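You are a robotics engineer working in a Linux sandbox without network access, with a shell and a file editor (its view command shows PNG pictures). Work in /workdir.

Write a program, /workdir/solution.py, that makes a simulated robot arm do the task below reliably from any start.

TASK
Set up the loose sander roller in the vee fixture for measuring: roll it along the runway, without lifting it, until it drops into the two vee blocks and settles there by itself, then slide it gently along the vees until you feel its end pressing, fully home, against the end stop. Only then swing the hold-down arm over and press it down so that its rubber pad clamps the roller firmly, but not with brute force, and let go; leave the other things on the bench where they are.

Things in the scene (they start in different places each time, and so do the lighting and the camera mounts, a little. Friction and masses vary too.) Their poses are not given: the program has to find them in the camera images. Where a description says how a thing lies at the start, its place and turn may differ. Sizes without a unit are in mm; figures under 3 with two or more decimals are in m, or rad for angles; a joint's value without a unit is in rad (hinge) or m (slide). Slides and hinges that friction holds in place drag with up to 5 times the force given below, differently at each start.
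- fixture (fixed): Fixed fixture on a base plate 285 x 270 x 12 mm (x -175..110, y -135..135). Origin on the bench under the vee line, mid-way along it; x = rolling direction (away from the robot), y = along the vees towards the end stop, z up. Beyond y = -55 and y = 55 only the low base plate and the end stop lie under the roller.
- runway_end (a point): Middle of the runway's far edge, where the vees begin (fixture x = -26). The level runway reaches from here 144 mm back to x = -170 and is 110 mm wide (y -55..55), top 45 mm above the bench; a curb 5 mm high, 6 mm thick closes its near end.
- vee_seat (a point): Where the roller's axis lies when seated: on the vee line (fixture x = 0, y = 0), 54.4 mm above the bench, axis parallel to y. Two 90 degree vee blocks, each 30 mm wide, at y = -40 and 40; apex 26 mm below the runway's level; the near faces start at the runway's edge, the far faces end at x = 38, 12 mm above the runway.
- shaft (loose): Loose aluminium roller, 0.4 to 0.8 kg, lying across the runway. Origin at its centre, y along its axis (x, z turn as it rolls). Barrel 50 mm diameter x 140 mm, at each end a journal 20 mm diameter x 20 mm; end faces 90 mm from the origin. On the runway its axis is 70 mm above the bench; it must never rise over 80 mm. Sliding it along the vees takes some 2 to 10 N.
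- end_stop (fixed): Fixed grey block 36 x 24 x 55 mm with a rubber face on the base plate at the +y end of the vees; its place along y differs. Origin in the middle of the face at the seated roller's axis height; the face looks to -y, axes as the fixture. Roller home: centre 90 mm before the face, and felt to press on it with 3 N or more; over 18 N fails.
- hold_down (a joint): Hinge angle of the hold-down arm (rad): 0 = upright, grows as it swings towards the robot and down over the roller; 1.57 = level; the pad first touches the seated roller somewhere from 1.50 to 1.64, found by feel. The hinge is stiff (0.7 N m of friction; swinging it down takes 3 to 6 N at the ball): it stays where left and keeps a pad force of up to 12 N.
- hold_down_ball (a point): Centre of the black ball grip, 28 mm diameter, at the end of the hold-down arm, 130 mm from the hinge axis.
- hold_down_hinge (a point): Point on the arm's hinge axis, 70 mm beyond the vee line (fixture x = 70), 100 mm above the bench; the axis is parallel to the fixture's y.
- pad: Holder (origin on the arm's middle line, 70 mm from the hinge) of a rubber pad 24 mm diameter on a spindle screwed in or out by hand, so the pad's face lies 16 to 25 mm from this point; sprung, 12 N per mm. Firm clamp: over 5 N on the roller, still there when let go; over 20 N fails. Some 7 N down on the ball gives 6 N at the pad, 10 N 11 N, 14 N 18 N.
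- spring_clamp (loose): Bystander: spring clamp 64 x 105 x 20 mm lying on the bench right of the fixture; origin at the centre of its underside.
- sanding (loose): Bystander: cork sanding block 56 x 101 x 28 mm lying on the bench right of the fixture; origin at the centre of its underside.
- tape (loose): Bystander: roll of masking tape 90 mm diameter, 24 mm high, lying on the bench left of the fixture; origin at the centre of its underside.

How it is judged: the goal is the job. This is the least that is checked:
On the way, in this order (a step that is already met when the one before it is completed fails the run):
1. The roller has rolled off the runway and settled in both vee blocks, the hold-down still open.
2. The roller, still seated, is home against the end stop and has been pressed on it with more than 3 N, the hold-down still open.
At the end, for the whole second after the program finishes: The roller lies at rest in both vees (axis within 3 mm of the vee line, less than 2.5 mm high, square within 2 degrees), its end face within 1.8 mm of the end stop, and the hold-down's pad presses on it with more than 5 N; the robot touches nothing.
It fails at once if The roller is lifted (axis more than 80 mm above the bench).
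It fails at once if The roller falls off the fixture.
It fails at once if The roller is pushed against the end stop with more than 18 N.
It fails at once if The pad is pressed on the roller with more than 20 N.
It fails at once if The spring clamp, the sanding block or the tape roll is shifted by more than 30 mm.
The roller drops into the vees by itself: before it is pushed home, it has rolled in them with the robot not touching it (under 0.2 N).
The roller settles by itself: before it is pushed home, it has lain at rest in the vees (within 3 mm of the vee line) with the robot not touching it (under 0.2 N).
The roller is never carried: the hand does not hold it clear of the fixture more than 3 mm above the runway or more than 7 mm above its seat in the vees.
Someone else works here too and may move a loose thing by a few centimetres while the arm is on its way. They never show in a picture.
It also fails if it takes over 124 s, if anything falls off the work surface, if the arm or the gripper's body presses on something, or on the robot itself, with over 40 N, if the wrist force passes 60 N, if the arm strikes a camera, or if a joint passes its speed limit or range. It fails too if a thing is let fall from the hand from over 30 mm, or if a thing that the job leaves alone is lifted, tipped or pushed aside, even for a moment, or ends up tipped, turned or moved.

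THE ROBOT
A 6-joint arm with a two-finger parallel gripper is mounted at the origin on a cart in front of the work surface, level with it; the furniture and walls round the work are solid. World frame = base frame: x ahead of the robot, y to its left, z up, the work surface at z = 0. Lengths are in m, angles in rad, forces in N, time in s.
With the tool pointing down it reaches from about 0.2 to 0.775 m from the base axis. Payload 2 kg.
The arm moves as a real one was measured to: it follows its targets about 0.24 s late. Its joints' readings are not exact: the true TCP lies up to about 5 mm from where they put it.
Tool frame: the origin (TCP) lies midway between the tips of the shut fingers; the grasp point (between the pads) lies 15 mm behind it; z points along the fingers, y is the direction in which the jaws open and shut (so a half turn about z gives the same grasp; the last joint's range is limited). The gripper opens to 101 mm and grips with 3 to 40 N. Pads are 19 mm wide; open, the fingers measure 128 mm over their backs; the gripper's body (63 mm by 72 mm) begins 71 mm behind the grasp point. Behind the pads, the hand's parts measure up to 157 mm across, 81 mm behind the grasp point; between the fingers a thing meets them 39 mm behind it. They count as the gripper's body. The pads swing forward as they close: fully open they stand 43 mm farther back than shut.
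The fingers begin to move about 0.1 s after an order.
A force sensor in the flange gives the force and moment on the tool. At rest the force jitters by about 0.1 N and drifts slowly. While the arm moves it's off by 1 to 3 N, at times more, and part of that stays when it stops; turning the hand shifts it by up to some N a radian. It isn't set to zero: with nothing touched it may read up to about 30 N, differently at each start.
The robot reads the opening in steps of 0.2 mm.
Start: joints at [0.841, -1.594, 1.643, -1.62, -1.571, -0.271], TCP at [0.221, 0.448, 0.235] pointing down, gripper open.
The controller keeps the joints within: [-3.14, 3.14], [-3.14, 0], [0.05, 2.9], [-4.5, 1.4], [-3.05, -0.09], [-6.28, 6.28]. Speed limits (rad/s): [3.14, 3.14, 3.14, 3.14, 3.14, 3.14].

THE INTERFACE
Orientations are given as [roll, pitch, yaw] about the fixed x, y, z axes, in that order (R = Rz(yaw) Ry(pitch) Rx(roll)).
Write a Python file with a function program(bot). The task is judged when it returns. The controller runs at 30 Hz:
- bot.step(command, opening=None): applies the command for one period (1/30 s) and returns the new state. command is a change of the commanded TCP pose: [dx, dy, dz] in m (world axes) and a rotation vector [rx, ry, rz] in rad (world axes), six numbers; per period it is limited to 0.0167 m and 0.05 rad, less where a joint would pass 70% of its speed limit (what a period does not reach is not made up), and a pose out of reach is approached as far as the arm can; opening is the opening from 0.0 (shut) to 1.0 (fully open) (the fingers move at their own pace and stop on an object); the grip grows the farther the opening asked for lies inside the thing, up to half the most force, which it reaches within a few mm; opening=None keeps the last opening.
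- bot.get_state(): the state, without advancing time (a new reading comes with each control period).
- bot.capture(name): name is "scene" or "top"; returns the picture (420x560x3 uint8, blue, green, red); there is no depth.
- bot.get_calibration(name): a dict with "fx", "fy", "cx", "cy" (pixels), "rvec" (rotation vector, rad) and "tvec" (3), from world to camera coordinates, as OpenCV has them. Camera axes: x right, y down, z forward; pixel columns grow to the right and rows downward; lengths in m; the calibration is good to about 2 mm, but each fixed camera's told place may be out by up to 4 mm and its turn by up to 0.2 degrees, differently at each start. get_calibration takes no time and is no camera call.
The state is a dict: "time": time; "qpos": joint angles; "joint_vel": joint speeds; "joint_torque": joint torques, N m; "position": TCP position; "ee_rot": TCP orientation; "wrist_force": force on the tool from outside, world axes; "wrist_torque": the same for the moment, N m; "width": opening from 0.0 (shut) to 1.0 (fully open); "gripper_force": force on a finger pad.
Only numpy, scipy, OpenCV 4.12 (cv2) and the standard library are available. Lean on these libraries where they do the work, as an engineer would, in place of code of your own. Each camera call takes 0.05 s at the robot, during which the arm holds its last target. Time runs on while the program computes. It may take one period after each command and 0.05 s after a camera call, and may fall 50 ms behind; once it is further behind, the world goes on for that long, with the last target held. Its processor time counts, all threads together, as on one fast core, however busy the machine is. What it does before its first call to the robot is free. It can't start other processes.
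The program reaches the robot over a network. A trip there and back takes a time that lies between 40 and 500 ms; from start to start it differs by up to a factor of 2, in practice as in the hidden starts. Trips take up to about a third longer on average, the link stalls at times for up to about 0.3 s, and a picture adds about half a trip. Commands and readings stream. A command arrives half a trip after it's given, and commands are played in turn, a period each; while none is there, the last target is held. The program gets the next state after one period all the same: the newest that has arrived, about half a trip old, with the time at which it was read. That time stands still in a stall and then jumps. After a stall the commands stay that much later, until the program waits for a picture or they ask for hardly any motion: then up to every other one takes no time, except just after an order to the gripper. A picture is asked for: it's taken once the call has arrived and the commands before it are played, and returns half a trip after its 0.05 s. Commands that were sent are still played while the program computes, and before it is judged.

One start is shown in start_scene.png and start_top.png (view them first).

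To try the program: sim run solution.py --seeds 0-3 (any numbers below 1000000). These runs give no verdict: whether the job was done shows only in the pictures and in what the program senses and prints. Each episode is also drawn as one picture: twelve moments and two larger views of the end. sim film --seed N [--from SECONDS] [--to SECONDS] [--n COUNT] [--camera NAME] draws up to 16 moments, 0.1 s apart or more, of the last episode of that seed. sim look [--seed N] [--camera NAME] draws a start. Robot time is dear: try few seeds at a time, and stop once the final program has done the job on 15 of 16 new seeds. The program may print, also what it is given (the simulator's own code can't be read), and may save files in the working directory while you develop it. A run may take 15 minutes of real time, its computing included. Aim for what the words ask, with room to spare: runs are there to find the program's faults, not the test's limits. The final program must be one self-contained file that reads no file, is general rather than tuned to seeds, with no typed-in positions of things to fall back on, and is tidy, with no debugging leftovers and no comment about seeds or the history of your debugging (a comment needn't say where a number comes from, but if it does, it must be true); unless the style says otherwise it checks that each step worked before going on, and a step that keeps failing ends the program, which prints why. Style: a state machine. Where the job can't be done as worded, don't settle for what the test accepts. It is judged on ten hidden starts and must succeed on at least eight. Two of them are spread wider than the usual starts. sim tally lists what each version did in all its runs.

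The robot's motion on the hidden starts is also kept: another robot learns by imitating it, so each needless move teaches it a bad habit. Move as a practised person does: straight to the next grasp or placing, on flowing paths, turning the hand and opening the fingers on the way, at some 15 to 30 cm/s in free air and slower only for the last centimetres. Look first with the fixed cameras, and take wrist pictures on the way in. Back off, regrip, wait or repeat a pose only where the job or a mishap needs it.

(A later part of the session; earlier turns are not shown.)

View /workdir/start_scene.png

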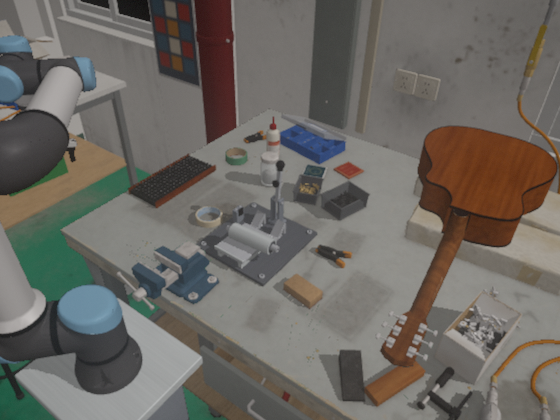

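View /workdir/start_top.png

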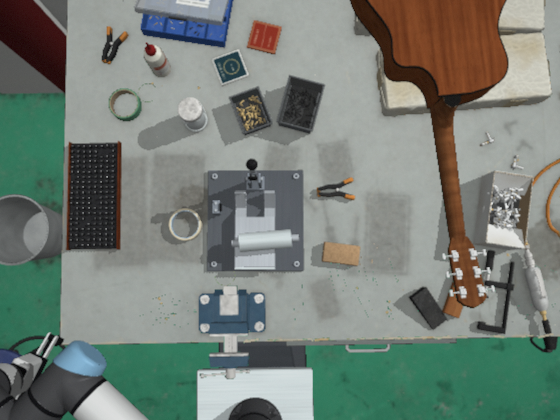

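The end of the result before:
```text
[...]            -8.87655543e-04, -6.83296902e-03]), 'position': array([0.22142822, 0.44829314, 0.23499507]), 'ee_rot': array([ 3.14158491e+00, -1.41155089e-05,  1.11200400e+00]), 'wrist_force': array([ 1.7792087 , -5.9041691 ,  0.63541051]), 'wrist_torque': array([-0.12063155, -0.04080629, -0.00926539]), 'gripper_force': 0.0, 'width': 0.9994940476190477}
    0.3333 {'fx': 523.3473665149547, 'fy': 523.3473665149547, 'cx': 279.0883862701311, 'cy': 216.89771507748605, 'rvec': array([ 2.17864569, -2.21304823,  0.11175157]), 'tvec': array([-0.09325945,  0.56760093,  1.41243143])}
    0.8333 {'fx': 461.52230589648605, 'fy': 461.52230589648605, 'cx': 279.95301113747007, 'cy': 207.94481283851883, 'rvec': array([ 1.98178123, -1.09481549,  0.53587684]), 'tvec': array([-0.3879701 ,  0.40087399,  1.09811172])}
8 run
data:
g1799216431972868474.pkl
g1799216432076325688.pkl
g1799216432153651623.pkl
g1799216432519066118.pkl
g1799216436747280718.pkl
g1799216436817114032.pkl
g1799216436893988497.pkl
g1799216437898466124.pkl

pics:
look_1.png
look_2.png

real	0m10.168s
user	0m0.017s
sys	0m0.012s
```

```bash
cd /workdir; for s in 10 11 12 13 14 15 16 17 18 19 20 21; do sim look --seed $s --camera top >/dev/null; done; cat > dev/mont.py <<'E'
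import cv2,pickle,glob,numpy as np
D=[pickle.load(open(f,'rb')) for f in sorted(glob.glob('data/g*.pkl'))]
for n,b in (('top',(150,110,390,330)),('scene',(150,120,390,340))):
    t=[cv2.resize(d[n][b[1]:b[3],b[0]:b[2]],None,fx=2,fy=2,interpolation=cv2.INTER_CUBIC) for d in D[:8]]
    cv2.imwrite(f'/tmp/m_{n}.png',np.vstack([np.hstack(t[:4]),np.hstack(t[4:])]))
b=(150,110,390,330)
t=[cv2.resize(cv2.imread(f'pics/look_{s}.png')[b[1]:b[3],b[0]:b[2]],None,fx=2,fy=2,interpolation=cv2.INTER_CUBIC) for s in range(10,22)]
cv2.imwrite('/tmp/m_l.png',np.vstack([np.hstack(t[i:i+4]) for i in (0,4,8)]))
for d in D:
  for n in('top','scene'):
    c=d[n+'_cal'];R=cv2.Rodrigues(c['rvec'])[0];print(n,-R.T@c['tvec'],end=' ')
  print()
E
python3 dev/mont.py
```

View /tmp/m_top.png

View /tmp/m_scene.png

View /tmp/m_l.png

```text
[ WARN:0@0.172] global loadsave.cpp:275 findDecoder imread_('pics/look_15.png'): can't open/read file: check file path/integrity
Traceback (most recent call last):
  File "/workdir/dev/mont.py", line 7, in <module>
    t=[cv2.resize(cv2.imread(f'pics/look_{s}.png')[b[1]:b[3],b[0]:b[2]],None,fx=2,fy=2,interpolation=cv2.INTER_CUBIC) for s in range(10,22)]
                  ~~~~~~~~~~~~~~~~~~~~~~~~~~~~~~~~^^^^^^^^^^^^^^^^^^^^^
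TypeError: 'NoneType' object is not subscriptable
```

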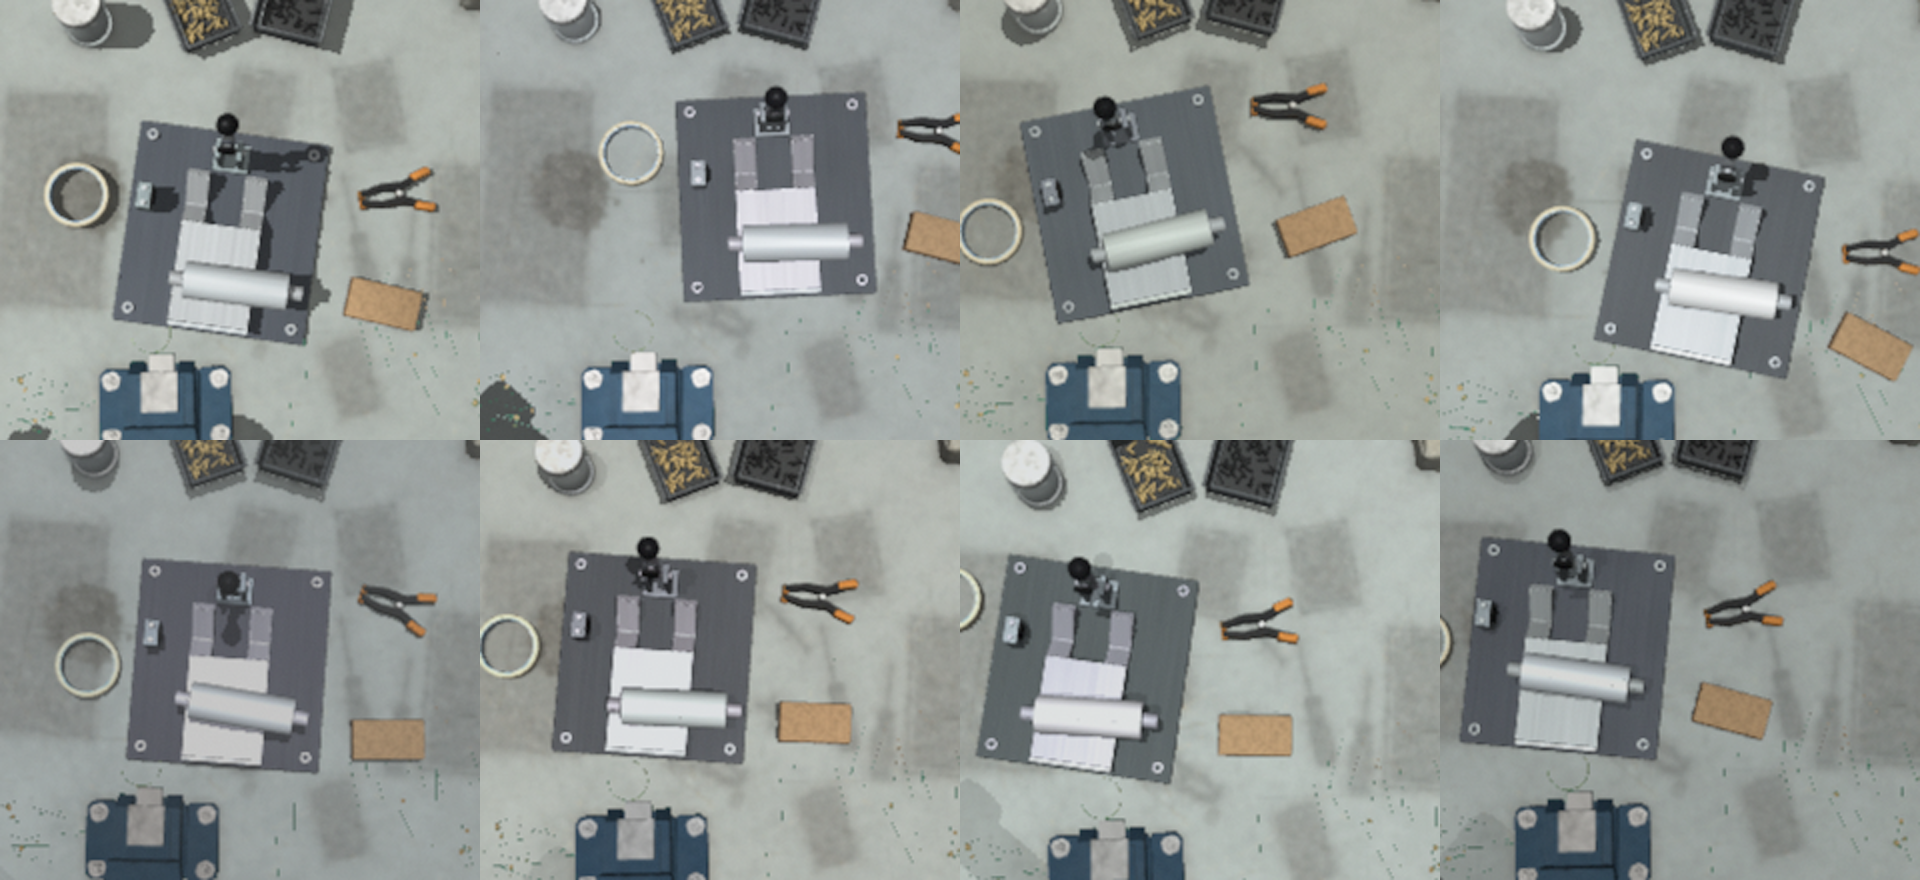

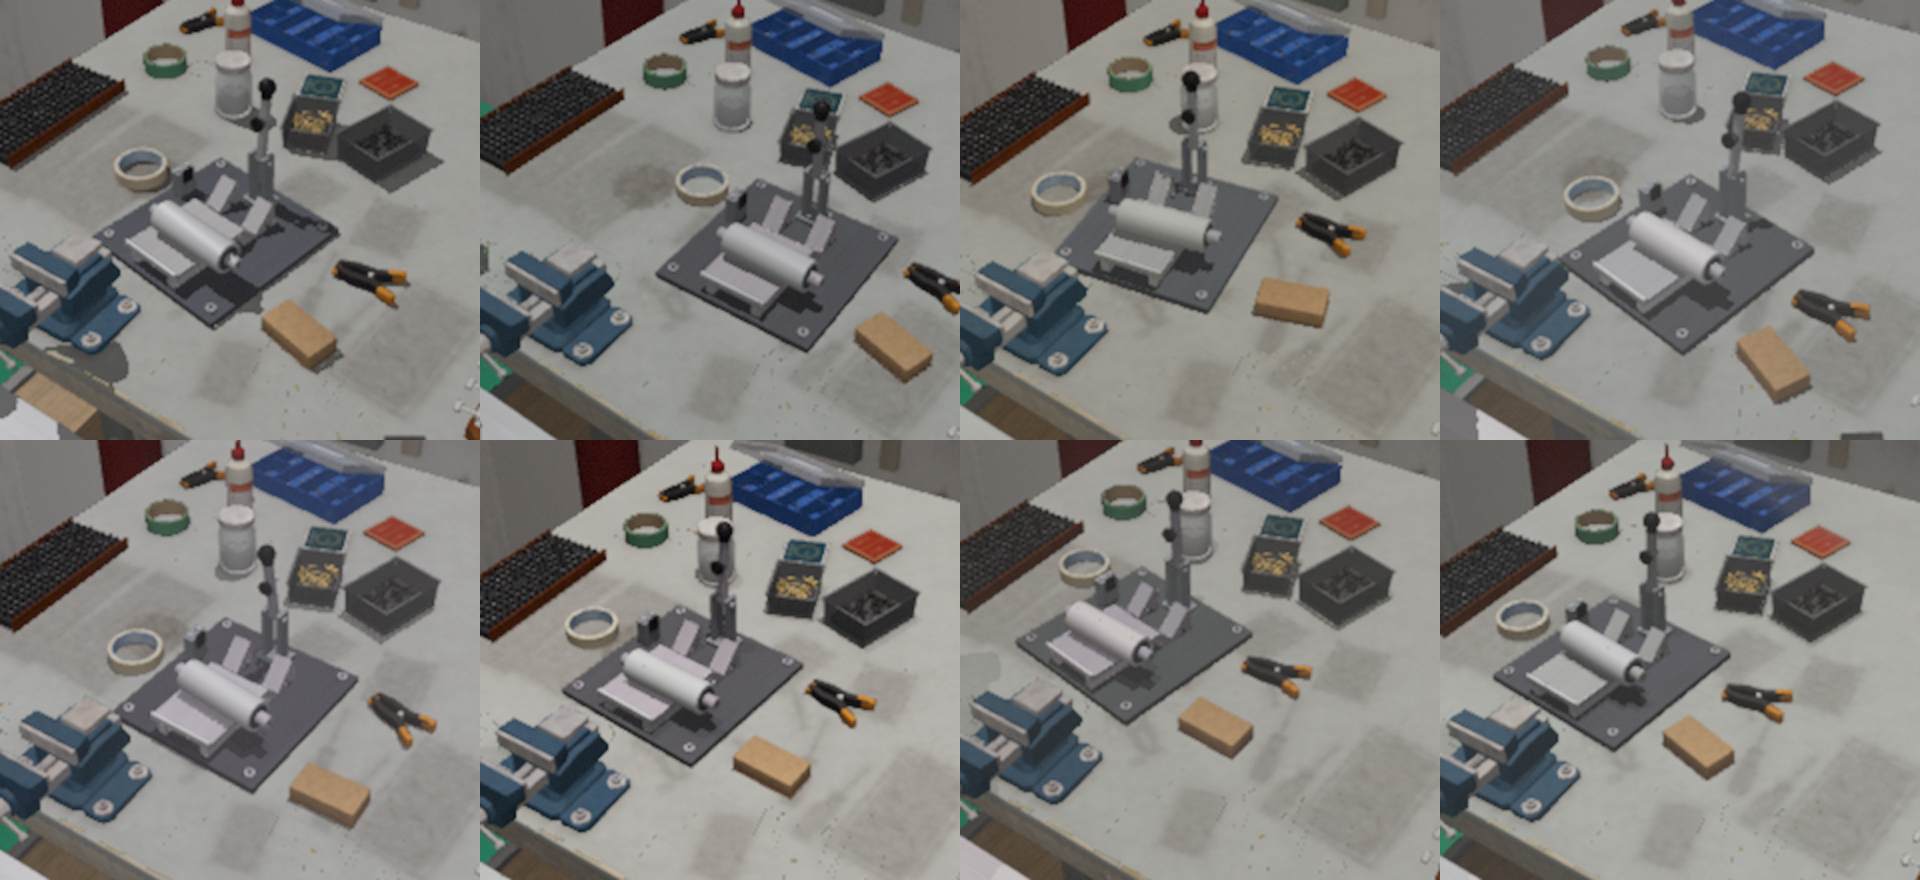

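```text
The path /tmp/m_l.png does not exist. Please provide a valid path.
```

```bash
cd /workdir; ls pics; cat > dev/r1.py <<'E'
import cv2,pickle,glob,numpy as np
D=[pickle.load(open(f,'rb')) for f in sorted(glob.glob('data/g*.pkl'))]
def proj(c,P):
    R=cv2.Rodrigues(c['rvec'])[0];q=P@R.T+c['tvec']
    return np.stack([c['fx']*q[...,0]/q[...,2]+c['cx'],c['fy']*q[...,1]/q[...,2]+c['cy']],-1)
def rect(im,c,pose,xs,ys,z):
    X,Y=np.meshgrid(xs,ys,indexing='ij');cs,sn=np.cos(pose[2]),np.sin(pose[2])
    P=np.stack([pose[0]+cs*X-sn*Y,pose[1]+sn*X+cs*Y,X*0+z],-1)
    uv=proj(c,P).astype(np.float32)
    return cv2.remap(im,uv[...,0],uv[...,1],cv2.INTER_CUBIC)
out=[];out2=[]
for d in D:
    for n in('top','scene'):
        c=d[n+'_cal'];R=cv2.Rodrigues(c['rvec'])[0];print(n,(-R.T@c['tvec']).round(3),end=' ')
    xs=np.arange(.25,.9,.002);ys=np.arange(-.35,.35,.002)
    g=cv2.cvtColor(rect(d['top'],d['top_cal'],(0,0,0),xs,ys,.012),cv2.COLOR_BGR2GRAY)
    m=(g<.68*np.median(g)).astype(np.uint8)
    m=cv2.morphologyEx(m,cv2.MORPH_OPEN,np.ones((5,5)))
    cs,_=cv2.findContours(m,cv2.RETR_EXTERNAL,cv2.CHAIN_APPROX_NONE)
    c=max(cs,key=lambda c:cv2.contourArea(cv2.convexHull(c)))
    (u,v),wh,a=cv2.minAreaRect(c);a=-np.radians((a+45)%90-45)
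    p=np.array([xs[0]+v*.002+.0325*np.cos(a),ys[0]+u*.002+.0325*np.sin(a),a]);print(p.round(3),np.round(wh)*2)
    fx=np.arange(.13,-.2,-.0007);fy=np.arange(.16,-.16,-.0007)
    out.append(rect(d['top'],d['top_cal'],p,fx,fy,.012));out2.append(rect(d['scene'],d['scene_cal'],p,fx,fy,.012))
cv2.imwrite('/tmp/a.png',np.vstack([np.hstack(out[:4]),np.hstack(out2[:4]),np.hstack(out[4:])]))
E
python3 dev/r1.py
```

View /tmp/a.png

```text
look_1.png
look_10.png
look_11.png
look_12.png
look_13.png
look_14.png
look_2.png
look_3.png
look_4.png
look_5.png
look_6.png
look_7.png
look_8.png
look_9.png
top [ 0.442 -0.08   1.483] scene [-0.318 -0.689  0.985] [ 0.596 -0.043 -0.161] [294. 310.]
top [ 0.457 -0.08   1.479] scene [-0.309 -0.678  0.989] [ 0.638 -0.179  0.027] [296. 158.]
top [ 0.457 -0.073  1.457] scene [-0.298 -0.669  0.979] [0.603 0.095 0.184] [298. 162.]
top [ 0.455 -0.061  1.46 ] scene [-0.314 -0.687  0.974] [ 0.58  -0.09  -0.195] [270. 314.]
top [ 0.441 -0.093  1.483] scene [-0.296 -0.661  1.   ] [ 0.59   0.01  -0.055] [156. 284.]
top [ 0.433 -0.074  1.484] scene [-0.308 -0.66   0.976] [ 0.634  0.091 -0.075] [160. 312.]
top [ 0.459 -0.074  1.454] scene [-0.302 -0.666  0.998] [ 0.622  0.087 -0.174] [270. 294.]
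top [ 0.459 -0.063  1.453] scene [-0.327 -0.682  0.972] [ 0.622  0.073 -0.108] [272. 306.]
```

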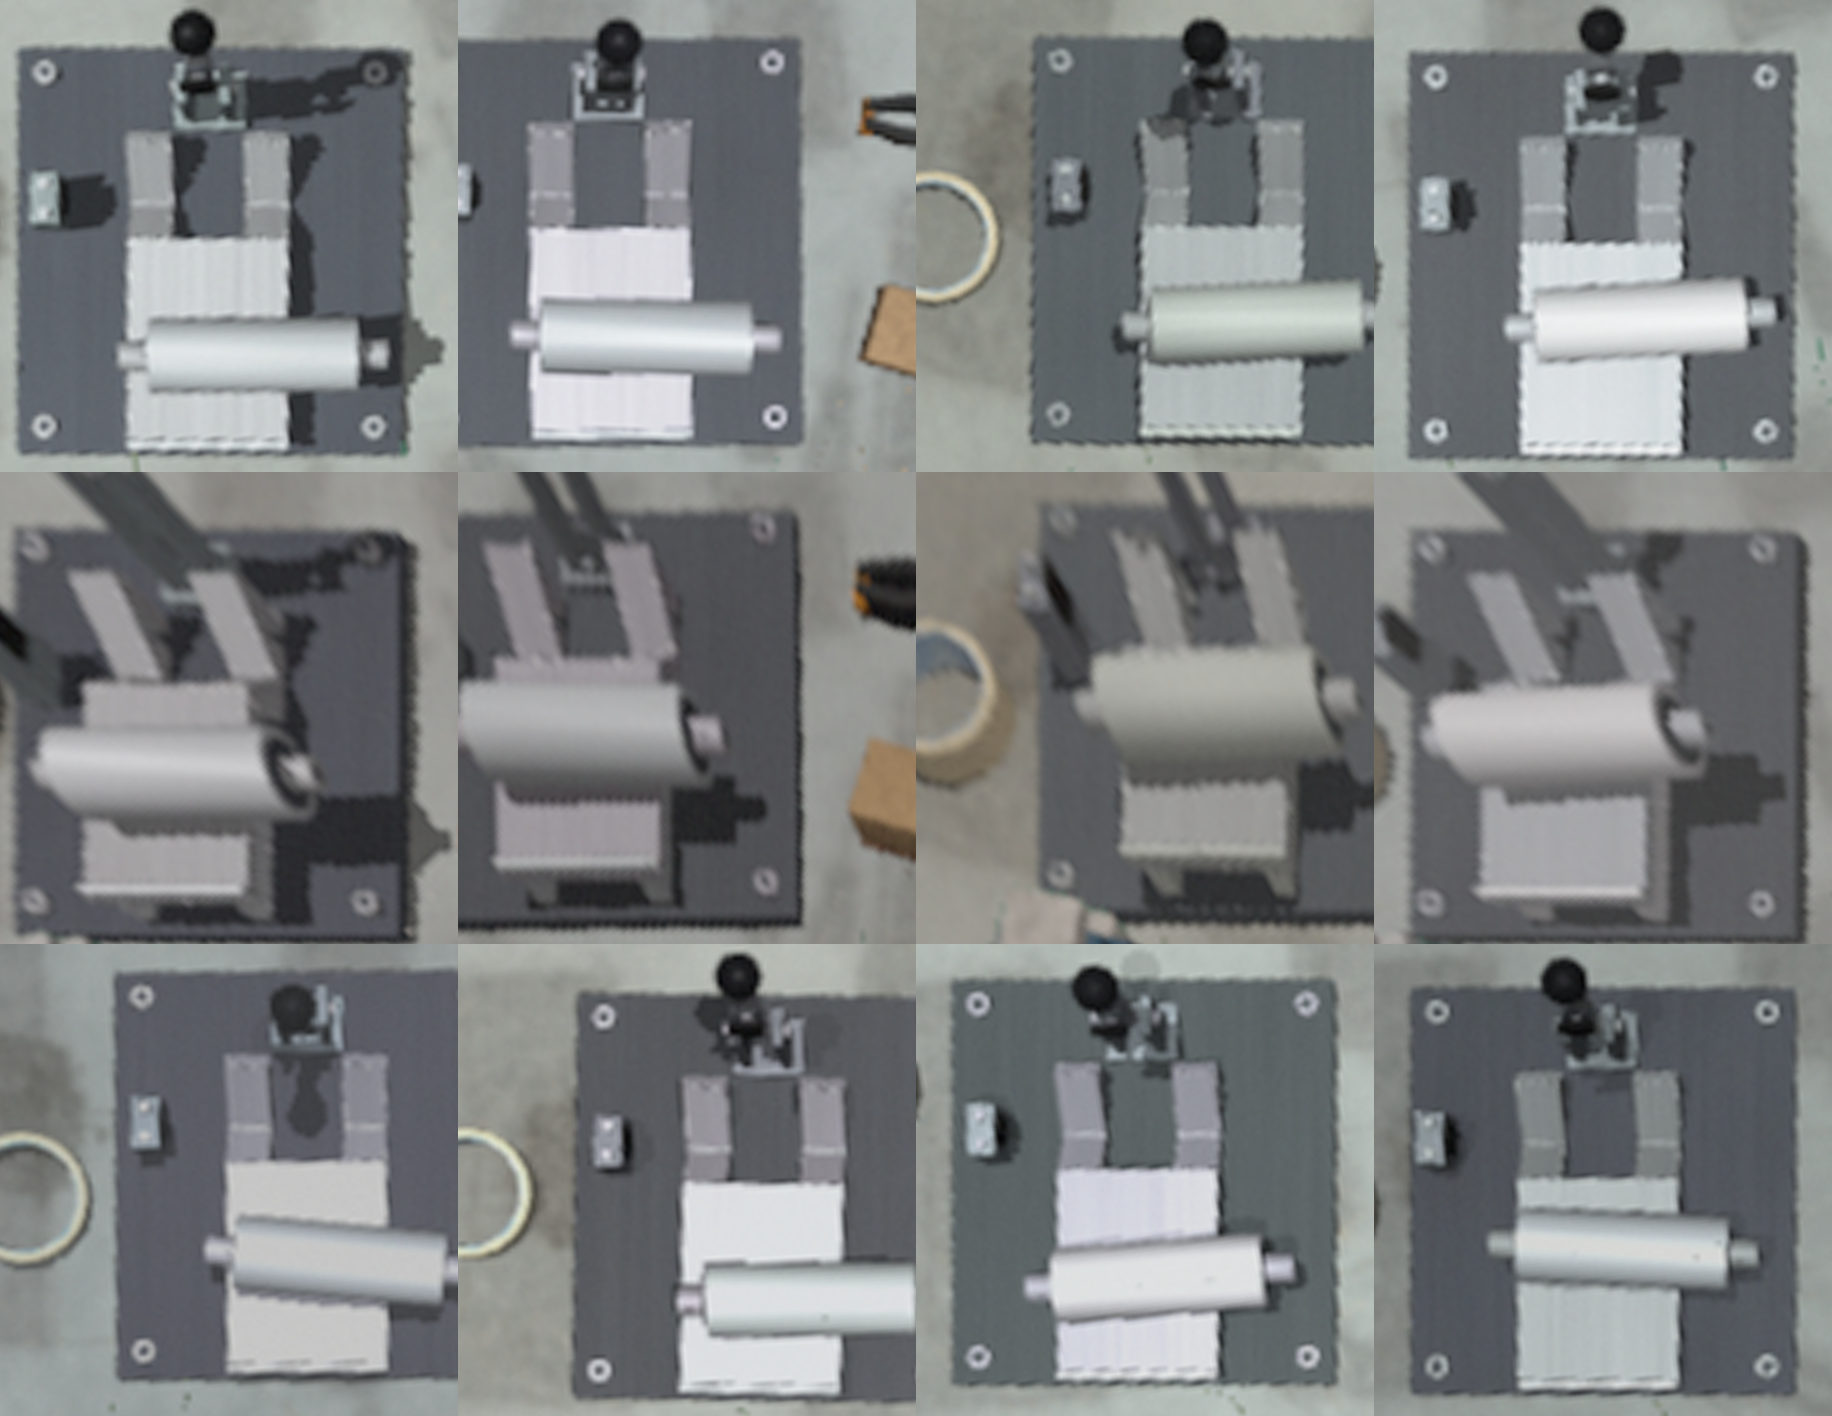

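```bash
cd /workdir; cat > dev/vision.py <<'E'
import itertools
import cv2
import numpy as np

MM = 1e-3
# Fixture frame: x = rolling direction, y = towards the end stop, z up.
PLATE_X, PLATE_Y, PLATE_Z = (-0.175, 0.110), (-0.135, 0.135), 0.012
BOLTS = [(x, y, 0.015) for x in (-0.157, 0.092) for y in (-0.117, 0.117)]
BOLT_R, BOLT_HOLE_R = 0.0075, 0.003
RUNWAY_X, RUNWAY_Y, RUNWAY_Z = (-0.170, -0.026), (-0.055, 0.055), 0.045
ROLLER_R, BARREL_HALF, JOURNAL_R, ROLLER_HALF = 0.025, 0.070, 0.010, 0.090
ROLLING_Z, SEAT_Z = 0.070, 0.0544
STOP_HALF_X, STOP_DEPTH, STOP_TOP, STOP_RUBBER = 0.018, 0.024, 0.067, 0.003
HINGE, LEVER, BALL_R = np.array([0.070, 0.0, 0.100]), 0.130, 0.014


def turn_z(angle):
    c, s = np.cos(angle), np.sin(angle)
    return np.array([[c, -s, 0.0], [s, c, 0.0], [0.0, 0.0, 1.0]])


def place(points, poses):
    """Points (M, 3) moved by each planar pose (x, y, yaw) of poses (N, 3): (N, M, 3)."""
    x, y, yaw = np.asarray(poses, np.float32).T[:, :, None]
    px, py, pz = np.asarray(points, np.float32).T
    c, s = np.cos(yaw), np.sin(yaw)
    return np.stack(np.broadcast_arrays(x + c * px - s * py, y + s * px + c * py, pz), -1)


def ball_centre(angle):
    angle = np.asarray(angle)
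    return HINGE + LEVER * np.stack([-np.sin(angle), 0 * angle, np.cos(angle)], -1)


class View:
    """A picture and its camera, with the world seen from a planar frame (x, y, yaw)."""

    def __init__(self, image, calibration, frame=(0.0, 0.0, 0.0)):
        c = calibration
        self.grey = cv2.cvtColor(image, cv2.COLOR_BGR2GRAY).astype(np.float32)
        self.intrinsics = np.array([[c["fx"], 0, c["cx"]], [0, c["fy"], c["cy"]], [0, 0, 1]])
        self.rotation = cv2.Rodrigues(np.asarray(c["rvec"], float))[0]
        self.translation = np.asarray(c["tvec"], float).ravel()
        self.set_frame(frame)
        self.slope = self.contrast(0.7)

    def set_frame(self, frame):
        rotation = self.rotation @ turn_z(frame[2])
        translation = self.translation + self.rotation @ [frame[0], frame[1], 0.0]
        self.matrix = (self.intrinsics @ np.c_[rotation, translation]).astype(np.float32)
        self.eye = -rotation.T @ translation

    def contrast(self, blur):
        """Brightness gradient as a share of the local brightness, per pixel."""
        smooth = cv2.GaussianBlur(self.grey, (0, 0), blur)
        level = cv2.GaussianBlur(self.grey, (0, 0), 3 * blur) + 20
        return cv2.merge([cv2.Scharr(smooth, -1, *d, scale=blur / 32) / level for d in ((1, 0), (0, 1))])

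    def project(self, points):
        q = cv2.transform(np.asarray(points, np.float32).reshape(1, -1, 3), self.matrix)[0]
        return (q[:, :2] / q[:, 2:]).reshape(*np.shape(points)[:-1], 2)

    def edge_score(self, points, ahead, signed, slope=None):
        """How well edges (N hypotheses, M points) show in the picture, 0 to 1.

        Seen from the camera, an edge that runs from `points` to `ahead` has its bright side on
        the left; where `signed` is False either side may be the bright one.
        """
        pixels = self.project(points)
        along = self.project(ahead) - pixels
        slope = cv2.remap(self.slope if slope is None else slope, pixels, None, cv2.INTER_CUBIC)
        rise = (slope[..., 0] * along[..., 1] - slope[..., 1] * along[..., 0]) / np.hypot(along[..., 0], along[..., 1])
        rise = np.where(signed, rise, np.abs(rise))
        return np.mean(rise / (np.abs(rise) + 0.05), axis=1)


def line(start, end, count):
    start, end = np.array(start, float), np.array(end, float)
    points = start + np.linspace(0.08, 0.92, count)[:, None] * (end - start)
    return np.stack([points, points + MM * (end - start) / np.linalg.norm(end - start)])


def rectangle(xs, ys, z, count):
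    """Level outline, bright inside."""
    corners = [(xs[0], ys[0], z), (xs[1], ys[0], z), (xs[1], ys[1], z), (xs[0], ys[1], z)]
    return np.hstack([line(corners[i - 1], corners[i], count) for i in range(4)])


def arc(centre, u, v, angles):
    return np.stack([centre + np.outer(np.cos(a), u) + np.outer(np.sin(a), v) for a in (angles, angles + 0.05)])


def ring(centre, radius, u=(1, 0, 0), v=(0, 1, 0), count=12):
    """Circle, bright inside."""
    return arc(centre, radius * np.array(u), radius * np.array(v), np.arange(count) * 2 * np.pi / count)


def search(score, centre, span, step, rounds=4):
    """Best parameters and score: a grid over centre +- span, then ever finer grids round the best."""
    centre, span, step = (np.array(a, float) for a in (centre, span, step))
    for _ in range(rounds):
        axes = [c + d * np.arange(-round(s / d), round(s / d) + 1) for c, s, d in zip(centre, span, step)]
        grid = np.stack(np.meshgrid(*axes), -1).reshape(-1, len(axes))
        scores = np.concatenate([score(part) for part in np.array_split(grid, len(grid) // 4000 + 1)])
        centre, span, step = grid[scores.argmax()], np.minimum(span, step), step / 2
    return centre, float(scores.max())


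def outline_score(view, edges, signed=True, slope=None):
    return lambda poses: view.edge_score(place(edges[0], poses), place(edges[1], poses), signed, slope)


def find_fixture(top, scene):
    """The fixture's planar pose as each of the two cameras has it, and the score of the worse fit."""
    outline = np.hstack([rectangle(PLATE_X, PLATE_Y, PLATE_Z, 8)[::-1], rectangle(RUNWAY_X, RUNWAY_Y, RUNWAY_Z, 4)])
    bolts = np.hstack([e for b in BOLTS for e in (ring(b, BOLT_R), ring(b, BOLT_HOLE_R, count=6)[::-1])])
    rough, _ = search(outline_score(top, outline, slope=top.contrast(3.0)),
                      (0.58, 0, 0), (0.2, 0.3, 0.6), (0.014, 0.014, 0.1), 3)
    from_top, top_score = search(outline_score(top, bolts), rough, (0.01, 0.01, 0.06), (0.002, 0.002, 0.012), 5)
    from_scene, scene_score = search(outline_score(scene, bolts), from_top, (0.02, 0.02, 0), (0.002, 0.002, 1), 5)
    return from_top, from_scene, top_score, scene_score


def roller_outline(eye, z):
    """Outline of a roller at the origin with its axis at height z, seen from eye."""
    centre, axis = np.array([0.0, 0.0, z]), np.array([0.0, 1.0, 0.0])
    facing = (eye - centre) * [1, 0, 1]
    facing /= np.linalg.norm(facing)
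    side = np.cross(axis, facing)
    half_turn = np.linspace(-1.1, 1.1, 7)
    edges, signed = [], []
    for s in (1, -1):
        flank = centre + s * ROLLER_R * side
        edges.append(line(flank - s * BARREL_HALF * axis, flank + s * BARREL_HALF * axis, 14))
        signed += [False] * 14
        for r, half, count in ((ROLLER_R, BARREL_HALF, 0), (JOURNAL_R, ROLLER_HALF, 0)):
            angles = np.array([-1.2, -0.95, -0.75, -0.55, 0.55, 0.75, 0.95, 1.2]) if r == ROLLER_R else np.linspace(-0.7, 0.7, 4)
            edges.append(arc(centre + s * half * axis, r * facing, -s * r * side, angles))
            signed += [True] * len(angles)
        for e in (1, -1):
            flank = centre + s * JOURNAL_R * side + e * (BARREL_HALF + ROLLER_HALF) / 2 * axis
            edges.append(line(flank - s * 0.008 * axis, flank + s * 0.008 * axis, 3))
            signed += [True] * 3
    return np.hstack(edges), np.array(signed)


def find_roller(views, z, centre, span):
    scores = [outline_score(v, *roller_outline(v.eye - [centre[0], centre[1], 0], z)) for v in views]
    return search(lambda poses: sum(s(poses) for s in scores) / len(scores), centre, span, (0.004, 0.004, 0.06))


def find_stop(top):
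    edges = rectangle((-STOP_HALF_X, STOP_HALF_X), (STOP_RUBBER, STOP_DEPTH), STOP_TOP, 6)
    pose, score = search(outline_score(top, edges), (0, 0.105, 0), (0, 0.025, 0), (1, 0.001, 1), 3)
    return pose[1], score


def find_hold_down(views, centre, span):
    def score(angles):
        total = 0
        for view in views:
            sight = view.eye - ball_centre(centre)
            u = np.cross((0, 1, 0), sight)
            v = np.cross(sight, u)
            rim = ring(0, BALL_R, u / np.linalg.norm(u), v / np.linalg.norm(v), 24)
            total += view.edge_score(ball_centre(angles) + rim[1], ball_centre(angles) + rim[0], True)
        return total / len(views)
    angle, best = search(score, [centre], [span], [0.01], 3)
    return angle[0], best
E
cat > dev/t1.py <<'E'
import sys,pickle,glob,time;sys.path.insert(0,'dev')
from vision import *
np.set_printoptions(precision=1,suppress=True)
D=[pickle.load(open(f,'rb')) for f in sorted(glob.glob('data/g*.pkl'))]
T=[[],[]]
for d in D:
    t0=time.process_time()
    V=[View(d[n],d[n+'_cal']) for n in('top','scene')]
    a,b,s1,s2=find_fixture(*V);t1=time.process_time()
    V[0].set_frame(a);V[1].set_frame(b)
    r,rs=find_roller(V,ROLLING_Z,(-.095,-.01,0),(.06,.05,.24));t2=time.process_time()
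    r1=[find_roller([v],ROLLING_Z,(-.095,-.01,0),(.06,.05,.24)) for v in V]
    st,ss=find_stop(V[0]);h,hs=find_hold_down(V,0,.5);h1=[find_hold_down([v],0,.5) for v in V]
    print(a*1e3,(b-a)[:2]*1e3,'%.2f %.2f'%(s1,s2),'roller',r*1e3,'%.2f'%rs,[(str((x-r)*1e3),round(y,2)) for x,y in r1],'stop %.1f %.2f hd %.3f %.2f'%(st*1e3,ss,h,hs),np.array(h1).ravel()*100,'t %.2f %.2f'%(t1-t0,t2-t1))
    for k,(v,n) in enumerate(zip(V,('top','scene'))):
        c=v.project(np.array([-.02,0,.06 if k else 0])).astype(int)-60
        im=cv2.resize(d[n][c[1]:c[1]+120,c[0]:c[0]+120],None,fx=4,fy=4,interpolation=cv2.INTER_CUBIC)
        P=np.vstack([place(roller_outline(v.eye-[r[0],r[1],0],ROLLING_Z)[0][0],[r])[0],BOLTS,rectangle(RUNWAY_X,RUNWAY_Y,RUNWAY_Z,3)[0],rectangle(PLATE_X,PLATE_Y,PLATE_Z,5)[0],rectangle((-.018,.018),(st+.003,st+.024),STOP_TOP,2)[0],[ball_centre(h)]])
        for p in (v.project(P)-c+.5)*4-.5: cv2.circle(im,tuple(np.round(p).astype(int).tolist()),1,(0,0,255),-1)
        T[k].append(im)
cv2.imwrite('/tmp/a.png',np.vstack([np.hstack(T[0][:4]),np.hstack(T[1][:4]),np.hstack(T[0][4:8]),np.hstack(T[1][4:8])]))
E
python3 dev/t1.py
```

View /tmp/a.png

```text
[ 586.2  -27.6 -163. ] [-3.2  6.3] 0.50 0.21 roller [-104.   -34.5  -30. ] 0.50 [('[-7.   0.5 97.5]', 0.49), ('[-0. -1. 15.]', 0.53)] stop 95.2 0.70 hd -0.087 0.80 [-8.5 83.  -8.8 76.3] t 0.15 0.06
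[ 630.1 -124.5   34.8] [2. 5.] 0.54 0.23 roller [-103.   -23.5  -22.5] 0.50 [('[0.5 6.  7.5]', 0.57), ('[0.  0.5 0. ]', 0.52)] stop 91.2 0.71 hd 0.050 0.74 [ 4.2 79.8  6.8 69.4] t 0.07 0.05
[609.3  39.4 178. ] [ 7.2 -1.9] 0.48 0.22 roller [-93.5 -27.   52.5] 0.55 [('[ 3.   2.  -7.5]', 0.54), ('[ 1.   0.  -7.5]', 0.56)] stop 89.5 0.63 hd 0.058 0.81 [ 5.3 82.3  7.8 81.1] t 0.07 0.05
[ 565.6  -85.9 -194.8] [-1.9  2. ] 0.52 0.29 roller [-77. -28.  30.] 0.52 [('[-3.5  2.5 22.5]', 0.48), ('[-1.5 -0.5 30. ]', 0.58)] stop 98.5 0.69 hd -0.145 0.73 [-14.   83.1 -15.   62.8] t 0.06 0.05
[590.  -45.  -48.5] [4.  6.2] 0.52 0.31 roller [-97.5 -22.  -82.5] 0.48 [('[0.5 2.  0. ]', 0.57), ('[   9.5   -7.5 -105. ]', 0.5)] stop 94.0 0.68 hd 0.168 0.74 [17.  73.5 16.2 75.2] t 0.06 0.05
[616.8  37.  -87.3] [2.1 1.8] 0.47 0.25 roller [-104.   -39.   -22.5] 0.48 [('[-4.5  0.  82.5]', 0.48), ('[ 2.   1.  22.5]', 0.51)] stop 88.5 0.67 hd -0.050 0.80 [-5.5 82.  -3.8 79.7] t 0.06 0.05
[ 619.5   88.1 -172.8] [1.  2.3] 0.46 0.20 roller [-101.5  -19.5   82.5] 0.57 [('[-0.5  0.5 -7.5]', 0.66), ('[ 1.5 -1.5  0. ]', 0.51)] stop 88.5 0.72 hd 0.030 0.79 [ 2.8 82.   3.2 76.3] t 0.06 0.05
[ 612.6   74.5 -108.5] [-4.9 -2.4] 0.56 0.22 roller [-73.  -20.5 -67.5] 0.58 [('[-3.5  0.  22.5]', 0.65), ('[1.  0.  7.5]', 0.59)] stop 96.2 0.70 hd -0.037 0.79 [-4.  81.6 -3.8 75.7] t 0.06 0.05
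```

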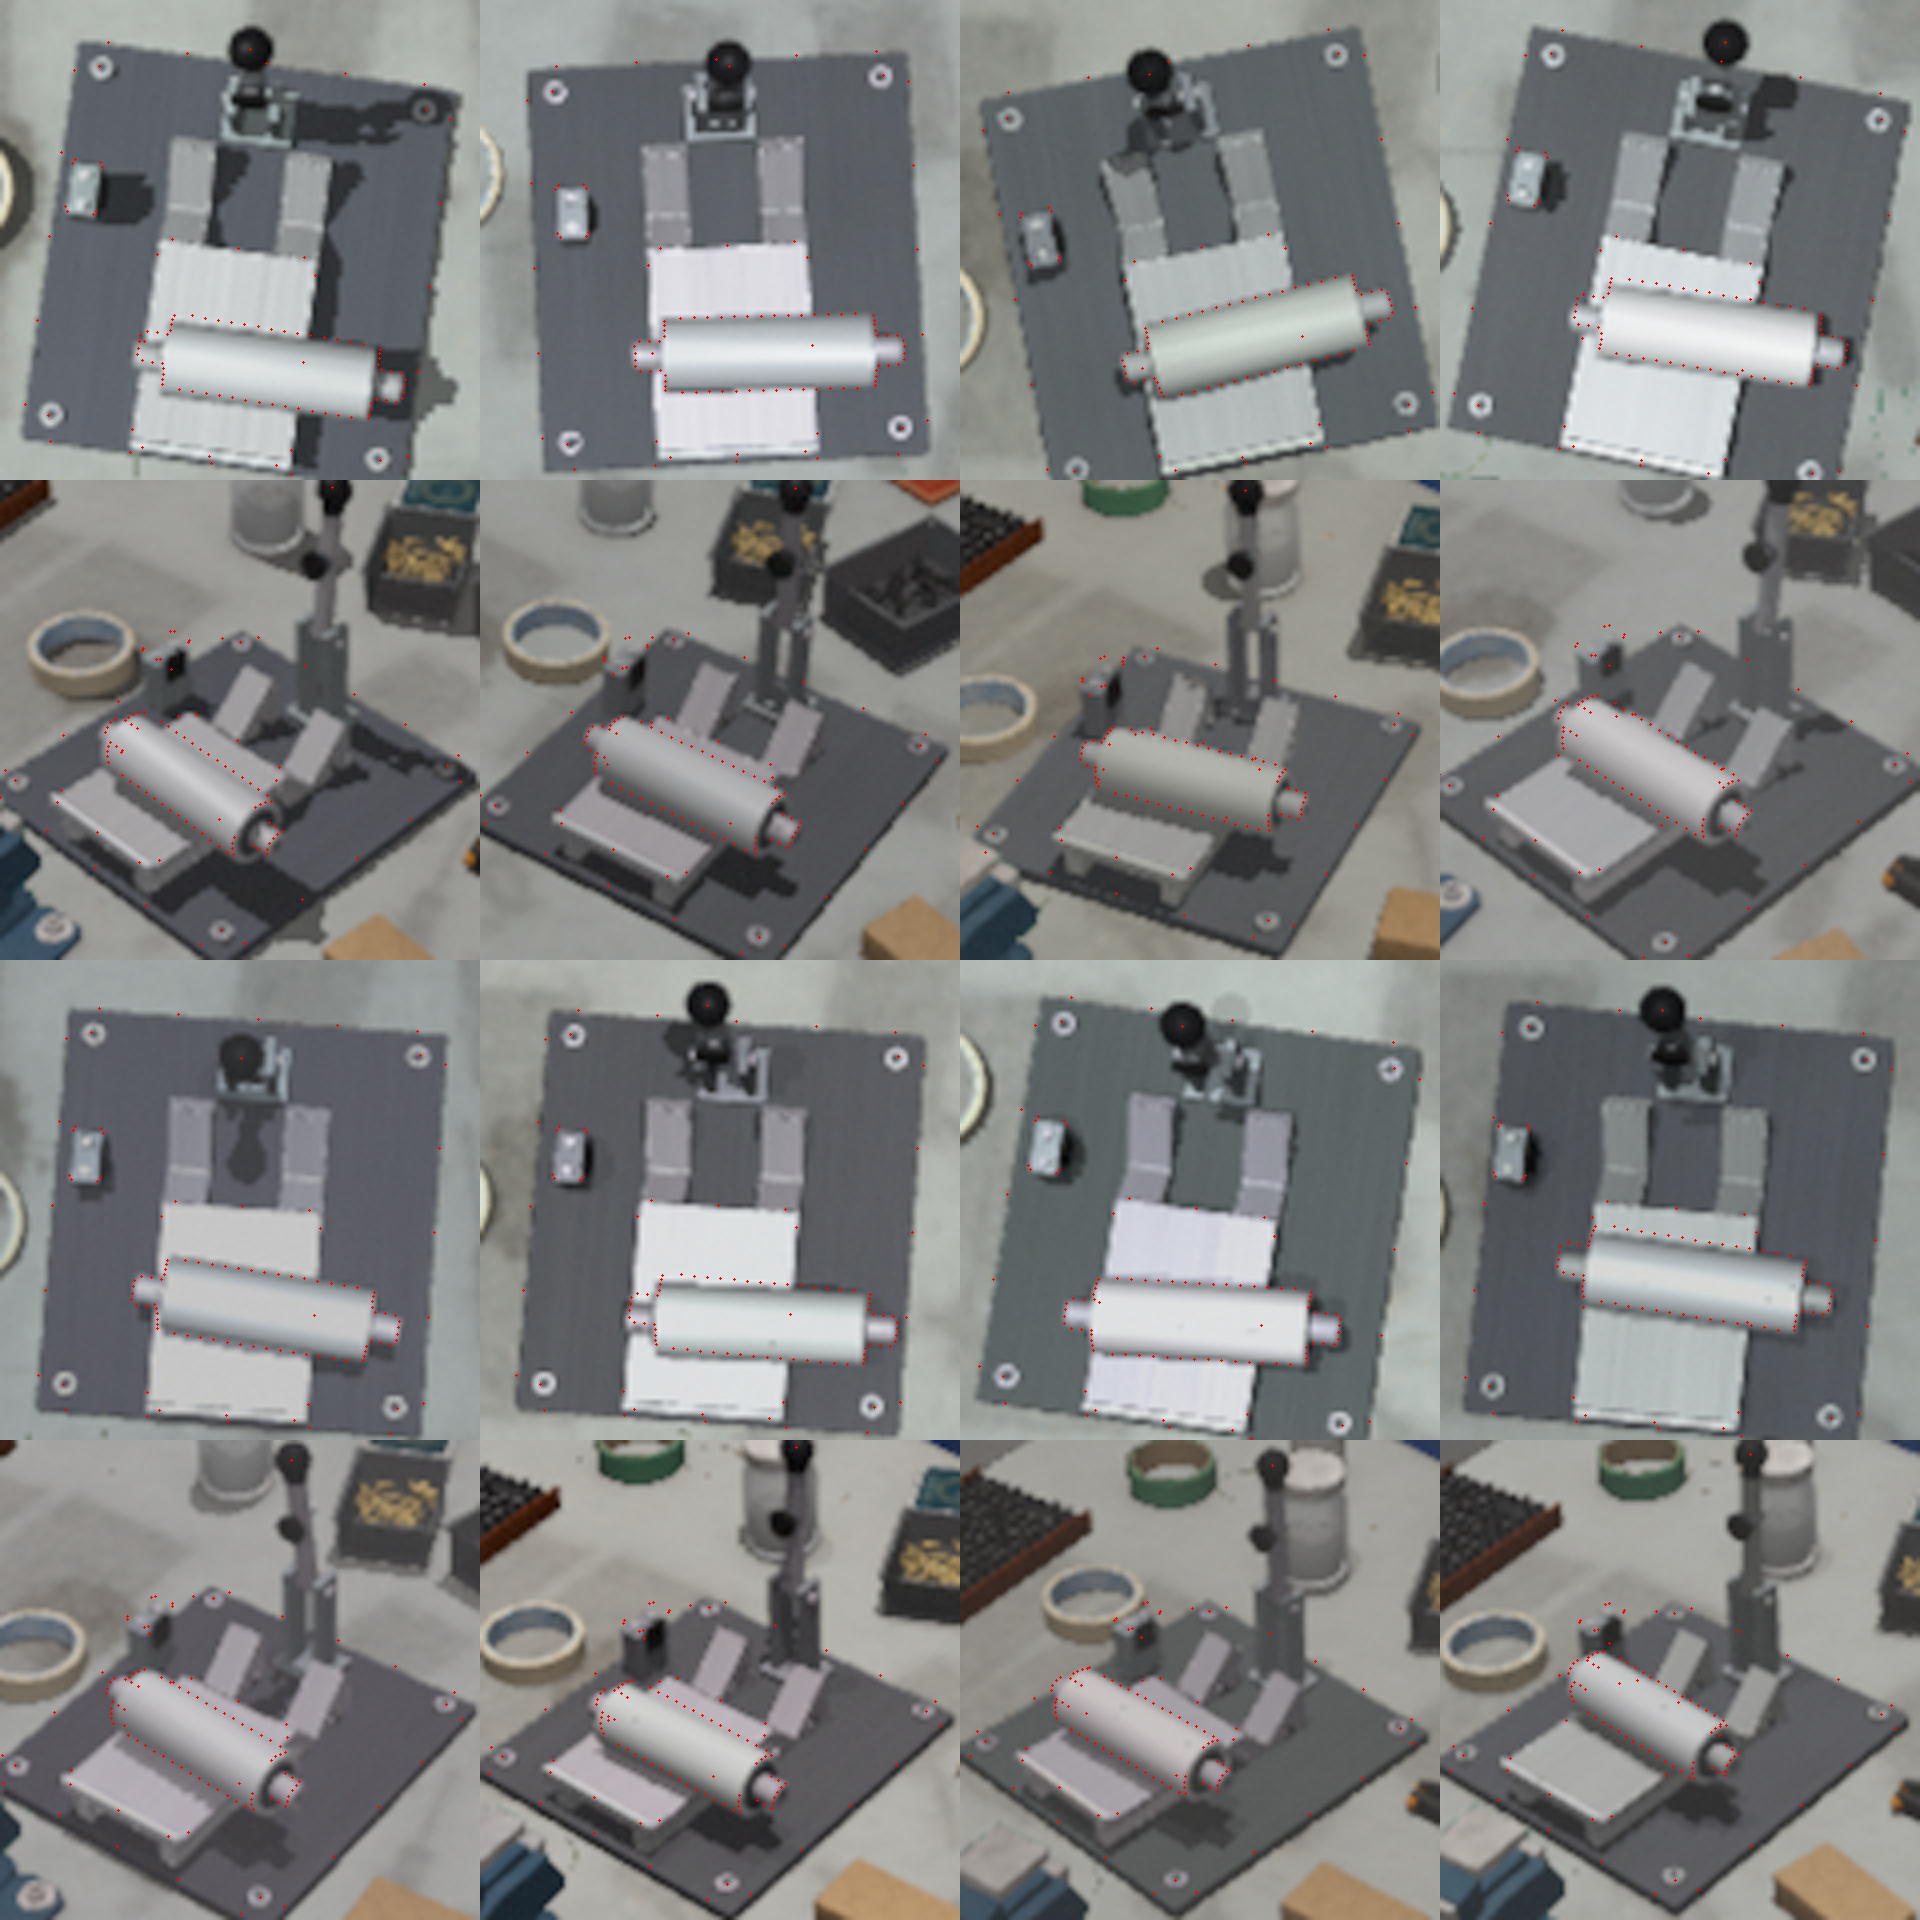

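```bash
cd /workdir; cat > dev/wrap.py <<'E'


_inner = program
def program(bot):
    import pickle, time, traceback
    class Rec:
        def __init__(s): s.log=[]; s.pics=[]; s.cmd=np.array(bot.get_state()["position"],float)
        def step(s,c,opening=None):
            st=bot.step(c,opening); s.cmd=s.cmd+np.array(c[:3]); s.log.append(dict(st,cmd=s.cmd,tag=globals().get("TAG"))); return st
        def get_state(s): return bot.get_state()
        def get_calibration(s,n): return bot.get_calibration(n)
        def capture(s,n):
            im=bot.capture(n); s.pics.append((n,len(s.log),im,bot.get_calibration(n))); return im
    r=Rec()
    try: _inner(r)
    except Exception: print(traceback.format_exc())
    key="%.4f"%r.pics[0][3]["tvec"][0]
    print("key",key)
    pickle.dump(dict(log=r.log,pics=r.pics,frame=globals().get("FRAME")),open(f"/workdir/data/run_{time.time_ns()}_{key}.pkl","wb"))
E
cat > dev/exp1.py <<'E'
from scipy.spatial.transform import Rotation as Rot
DT=1/30
def program(bot):
    global FRAME,TAG
    V=[View(bot.capture(n),bot.get_calibration(n)) for n in('top','scene')]
    a,b,s1,s2=find_fixture(*V); V[0].set_frame(a);V[1].set_frame(b)
    F=.6*a+.4*b; FRAME=F; R=turn_z(F[2]); O=np.array([F[0],F[1],0])
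    r,rs=find_roller(V,ROLLING_Z,(-.095,-.01,0),(.06,.05,.24)); st,_=find_stop(V[0]); h,_=find_hold_down(V,0,.5)
    print(F,r,st,h)
    S=[bot.get_state()]; cur=[R.T@(S[0]['position']-O)]
    def step(p,rot=(0,0,0)):
        S.append(bot.step([*(R@(p-cur[0])),*rot],0.0)); cur[0]=np.array(p,float)
    def force(n=3): return R.T@np.mean([s['wrist_force'] for s in S[-n:]],0)
    def go(p,v,rot=np.zeros(3)):
        p=np.array(p,float);p0=cur[0];n=int(max(np.linalg.norm(p-p0)/v*1.5*30,10));u=np.linspace(0,1,n+1);u=u*u*(3-2*u)
        for i in range(1,n+1): step(p0+(p-p0)*u[i],rot*(u[i]-u[i-1]))
    def wait(t):
        for _ in range(int(t*30)): step(cur[0])
    def look():
        W=[View(bot.capture(n),bot.get_calibration(n),f) for n,f in(('top',a),('scene',b))];return W
    rot=(Rot.from_euler('xyz',[np.pi,0,F[2]])*Rot.from_euler('xyz',S[0]['ee_rot']).inv()).as_rotvec()
    TAG='approach'
    go((r[0]-.05,r[1],.16),.28,rot); go((r[0]-.05,r[1],.11),.15)
    W=look(); r2,s=find_roller(W,ROLLING_Z,(-.095,-.01,0),(.06,.05,.24)); print('relook',r2,s)
    r=r2
    go((r[0]-.05,r[1],.058),.1); wait(.5)
    TAG='roll'
    while cur[0][0]<-.053: step(cur[0]+[.04*DT,0,0])
    wait(1); TAG='lift'
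    go((-.06,r[1],.11),.2); go((-.02,r[1]-.125,.11),.2)
    W=look(); r,s=find_roller(W,SEAT_Z,(0,-.01,0),(0,.05,0)); print('seated',r,s,[find_roller([w],SEAT_Z,(0,-.01,0),(0,.05,0)) for w in W])
    go((0,r[1]-.125,.042),.1); wait(1); TAG='slide'
    f0=force(10); home=st-.18-.0135
    while cur[0][1]<home-.012: step(cur[0]+[0,.015*DT,0])
    TAG='creep'
    for i in range(45): step(cur[0]+[0,.0012*DT,0])
    f1=force(10); print('drag',f1-f0)
    while force()[1]>f1[1]-5 and cur[0][1]<home+.012: step(cur[0]+[0,.0012*DT,0])
    TAG='hold';wait(1.5); print('pressed',force()-f1,cur[0][1]-home)
    TAG='off';go(cur[0]-[0,.01,0],.03); wait(.5)
    W=look(); print('home',[find_roller([w],SEAT_Z,(0,-.01,0),(0,.05,0)) for w in W])
    TAG='transit'
    c=ball_centre(h)
    go(cur[0]+[0,0,.1],.2); go((c[0]+.04,-.06,c[2]-.008),.2); go((c[0]+.04,0,c[2]-.008),.15); wait(1); f0=force(10)
    def tcp(a):
        t=np.array([-np.cos(a),0,-np.sin(a)]); w=np.clip(a/1.45,0,1)
        return ball_centre(a)-BALL_R*t+[.0095*(1-np.clip((a-.9)/.55,0,1)),0,-.008*(1-np.clip(a/.6,0,1))]
    TAG='swing'; go(tcp(h),.03); an=h
    while an<1.40: an+=.05/.13*DT; step(tcp(an))
    TAG='creep2'
    for i in range(45): an+=.002/.13*DT; step(tcp(an))
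    f1=force(10); print('drag',f1-f0)
    while force()[2]<f1[2]+4 and an<1.75: an+=.002/.13*DT; step(tcp(an))
    TAG='hold2';wait(1.5); print('pressed',force()-f1,an)
    TAG='off2';go(cur[0]+[0,0,.005],.003);go(cur[0]+[0,0,.08],.15);wait(.5);look()
E
cat dev/vision.py dev/exp1.py dev/wrap.py > dev/run.py; sim run dev/run.py --seeds 1; ls pics data
```

```text
seed 1: ran (62.47 s, 0.26 s of it while the program computed)
  peaks (forces smoothed over 0.04 s; joint_speed as a share of its limit): {'wrist_N': 12.38, 'joint_speed': 0.22}
  printed:
    [0.61215  0.038625 0.178   ] [-0.0935 -0.027   0.0525] 0.0895 0.0575
    relook [-0.0925 -0.0265  0.0525] 0.5181529521942139
    seated [ 0.     -0.0235  0.    ] 0.4582277536392212 [(array([ 0.    , -0.0195,  0.    ]), 0.37506163120269775), (array([ 0.    , -0.0245,  0.    ]), 0.5705693960189819)]
    drag [-0.41184337 -2.43103018 -0.26160611]
    pressed [ 0.81085889 -8.58969127 -2.47953664] 0.0033999999999994035
    home [(array([0.    , 0.0175, 0.    ]), 0.2879318594932556), (array([0., 0., 0.]), 0.5345720052719116)]
    drag [5.33917976 0.12556298 4.90047483]
    pressed [-4.72317878  0.93917966  7.10038129] 1.6251923076922656
    key -0.0736
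seed 1 drawn, picture: /workdir/pics/film_9_1.png
1 run
data:
g1799216431972868474.pkl
g1799216432076325688.pkl
g1799216432153651623.pkl
g1799216432519066118.pkl
g1799216436747280718.pkl
g1799216436817114032.pkl
g1799216436893988497.pkl
g1799216437898466124.pkl
run_1799216876115886058_-0.0736.pkl

pics:
film_9_1.png
look_1.png
look_10.png
look_11.png
look_12.png
look_13.png
look_14.png
look_2.png
look_3.png
look_4.png
look_5.png
look_6.png
look_7.png
look_8.png
look_9.png
```

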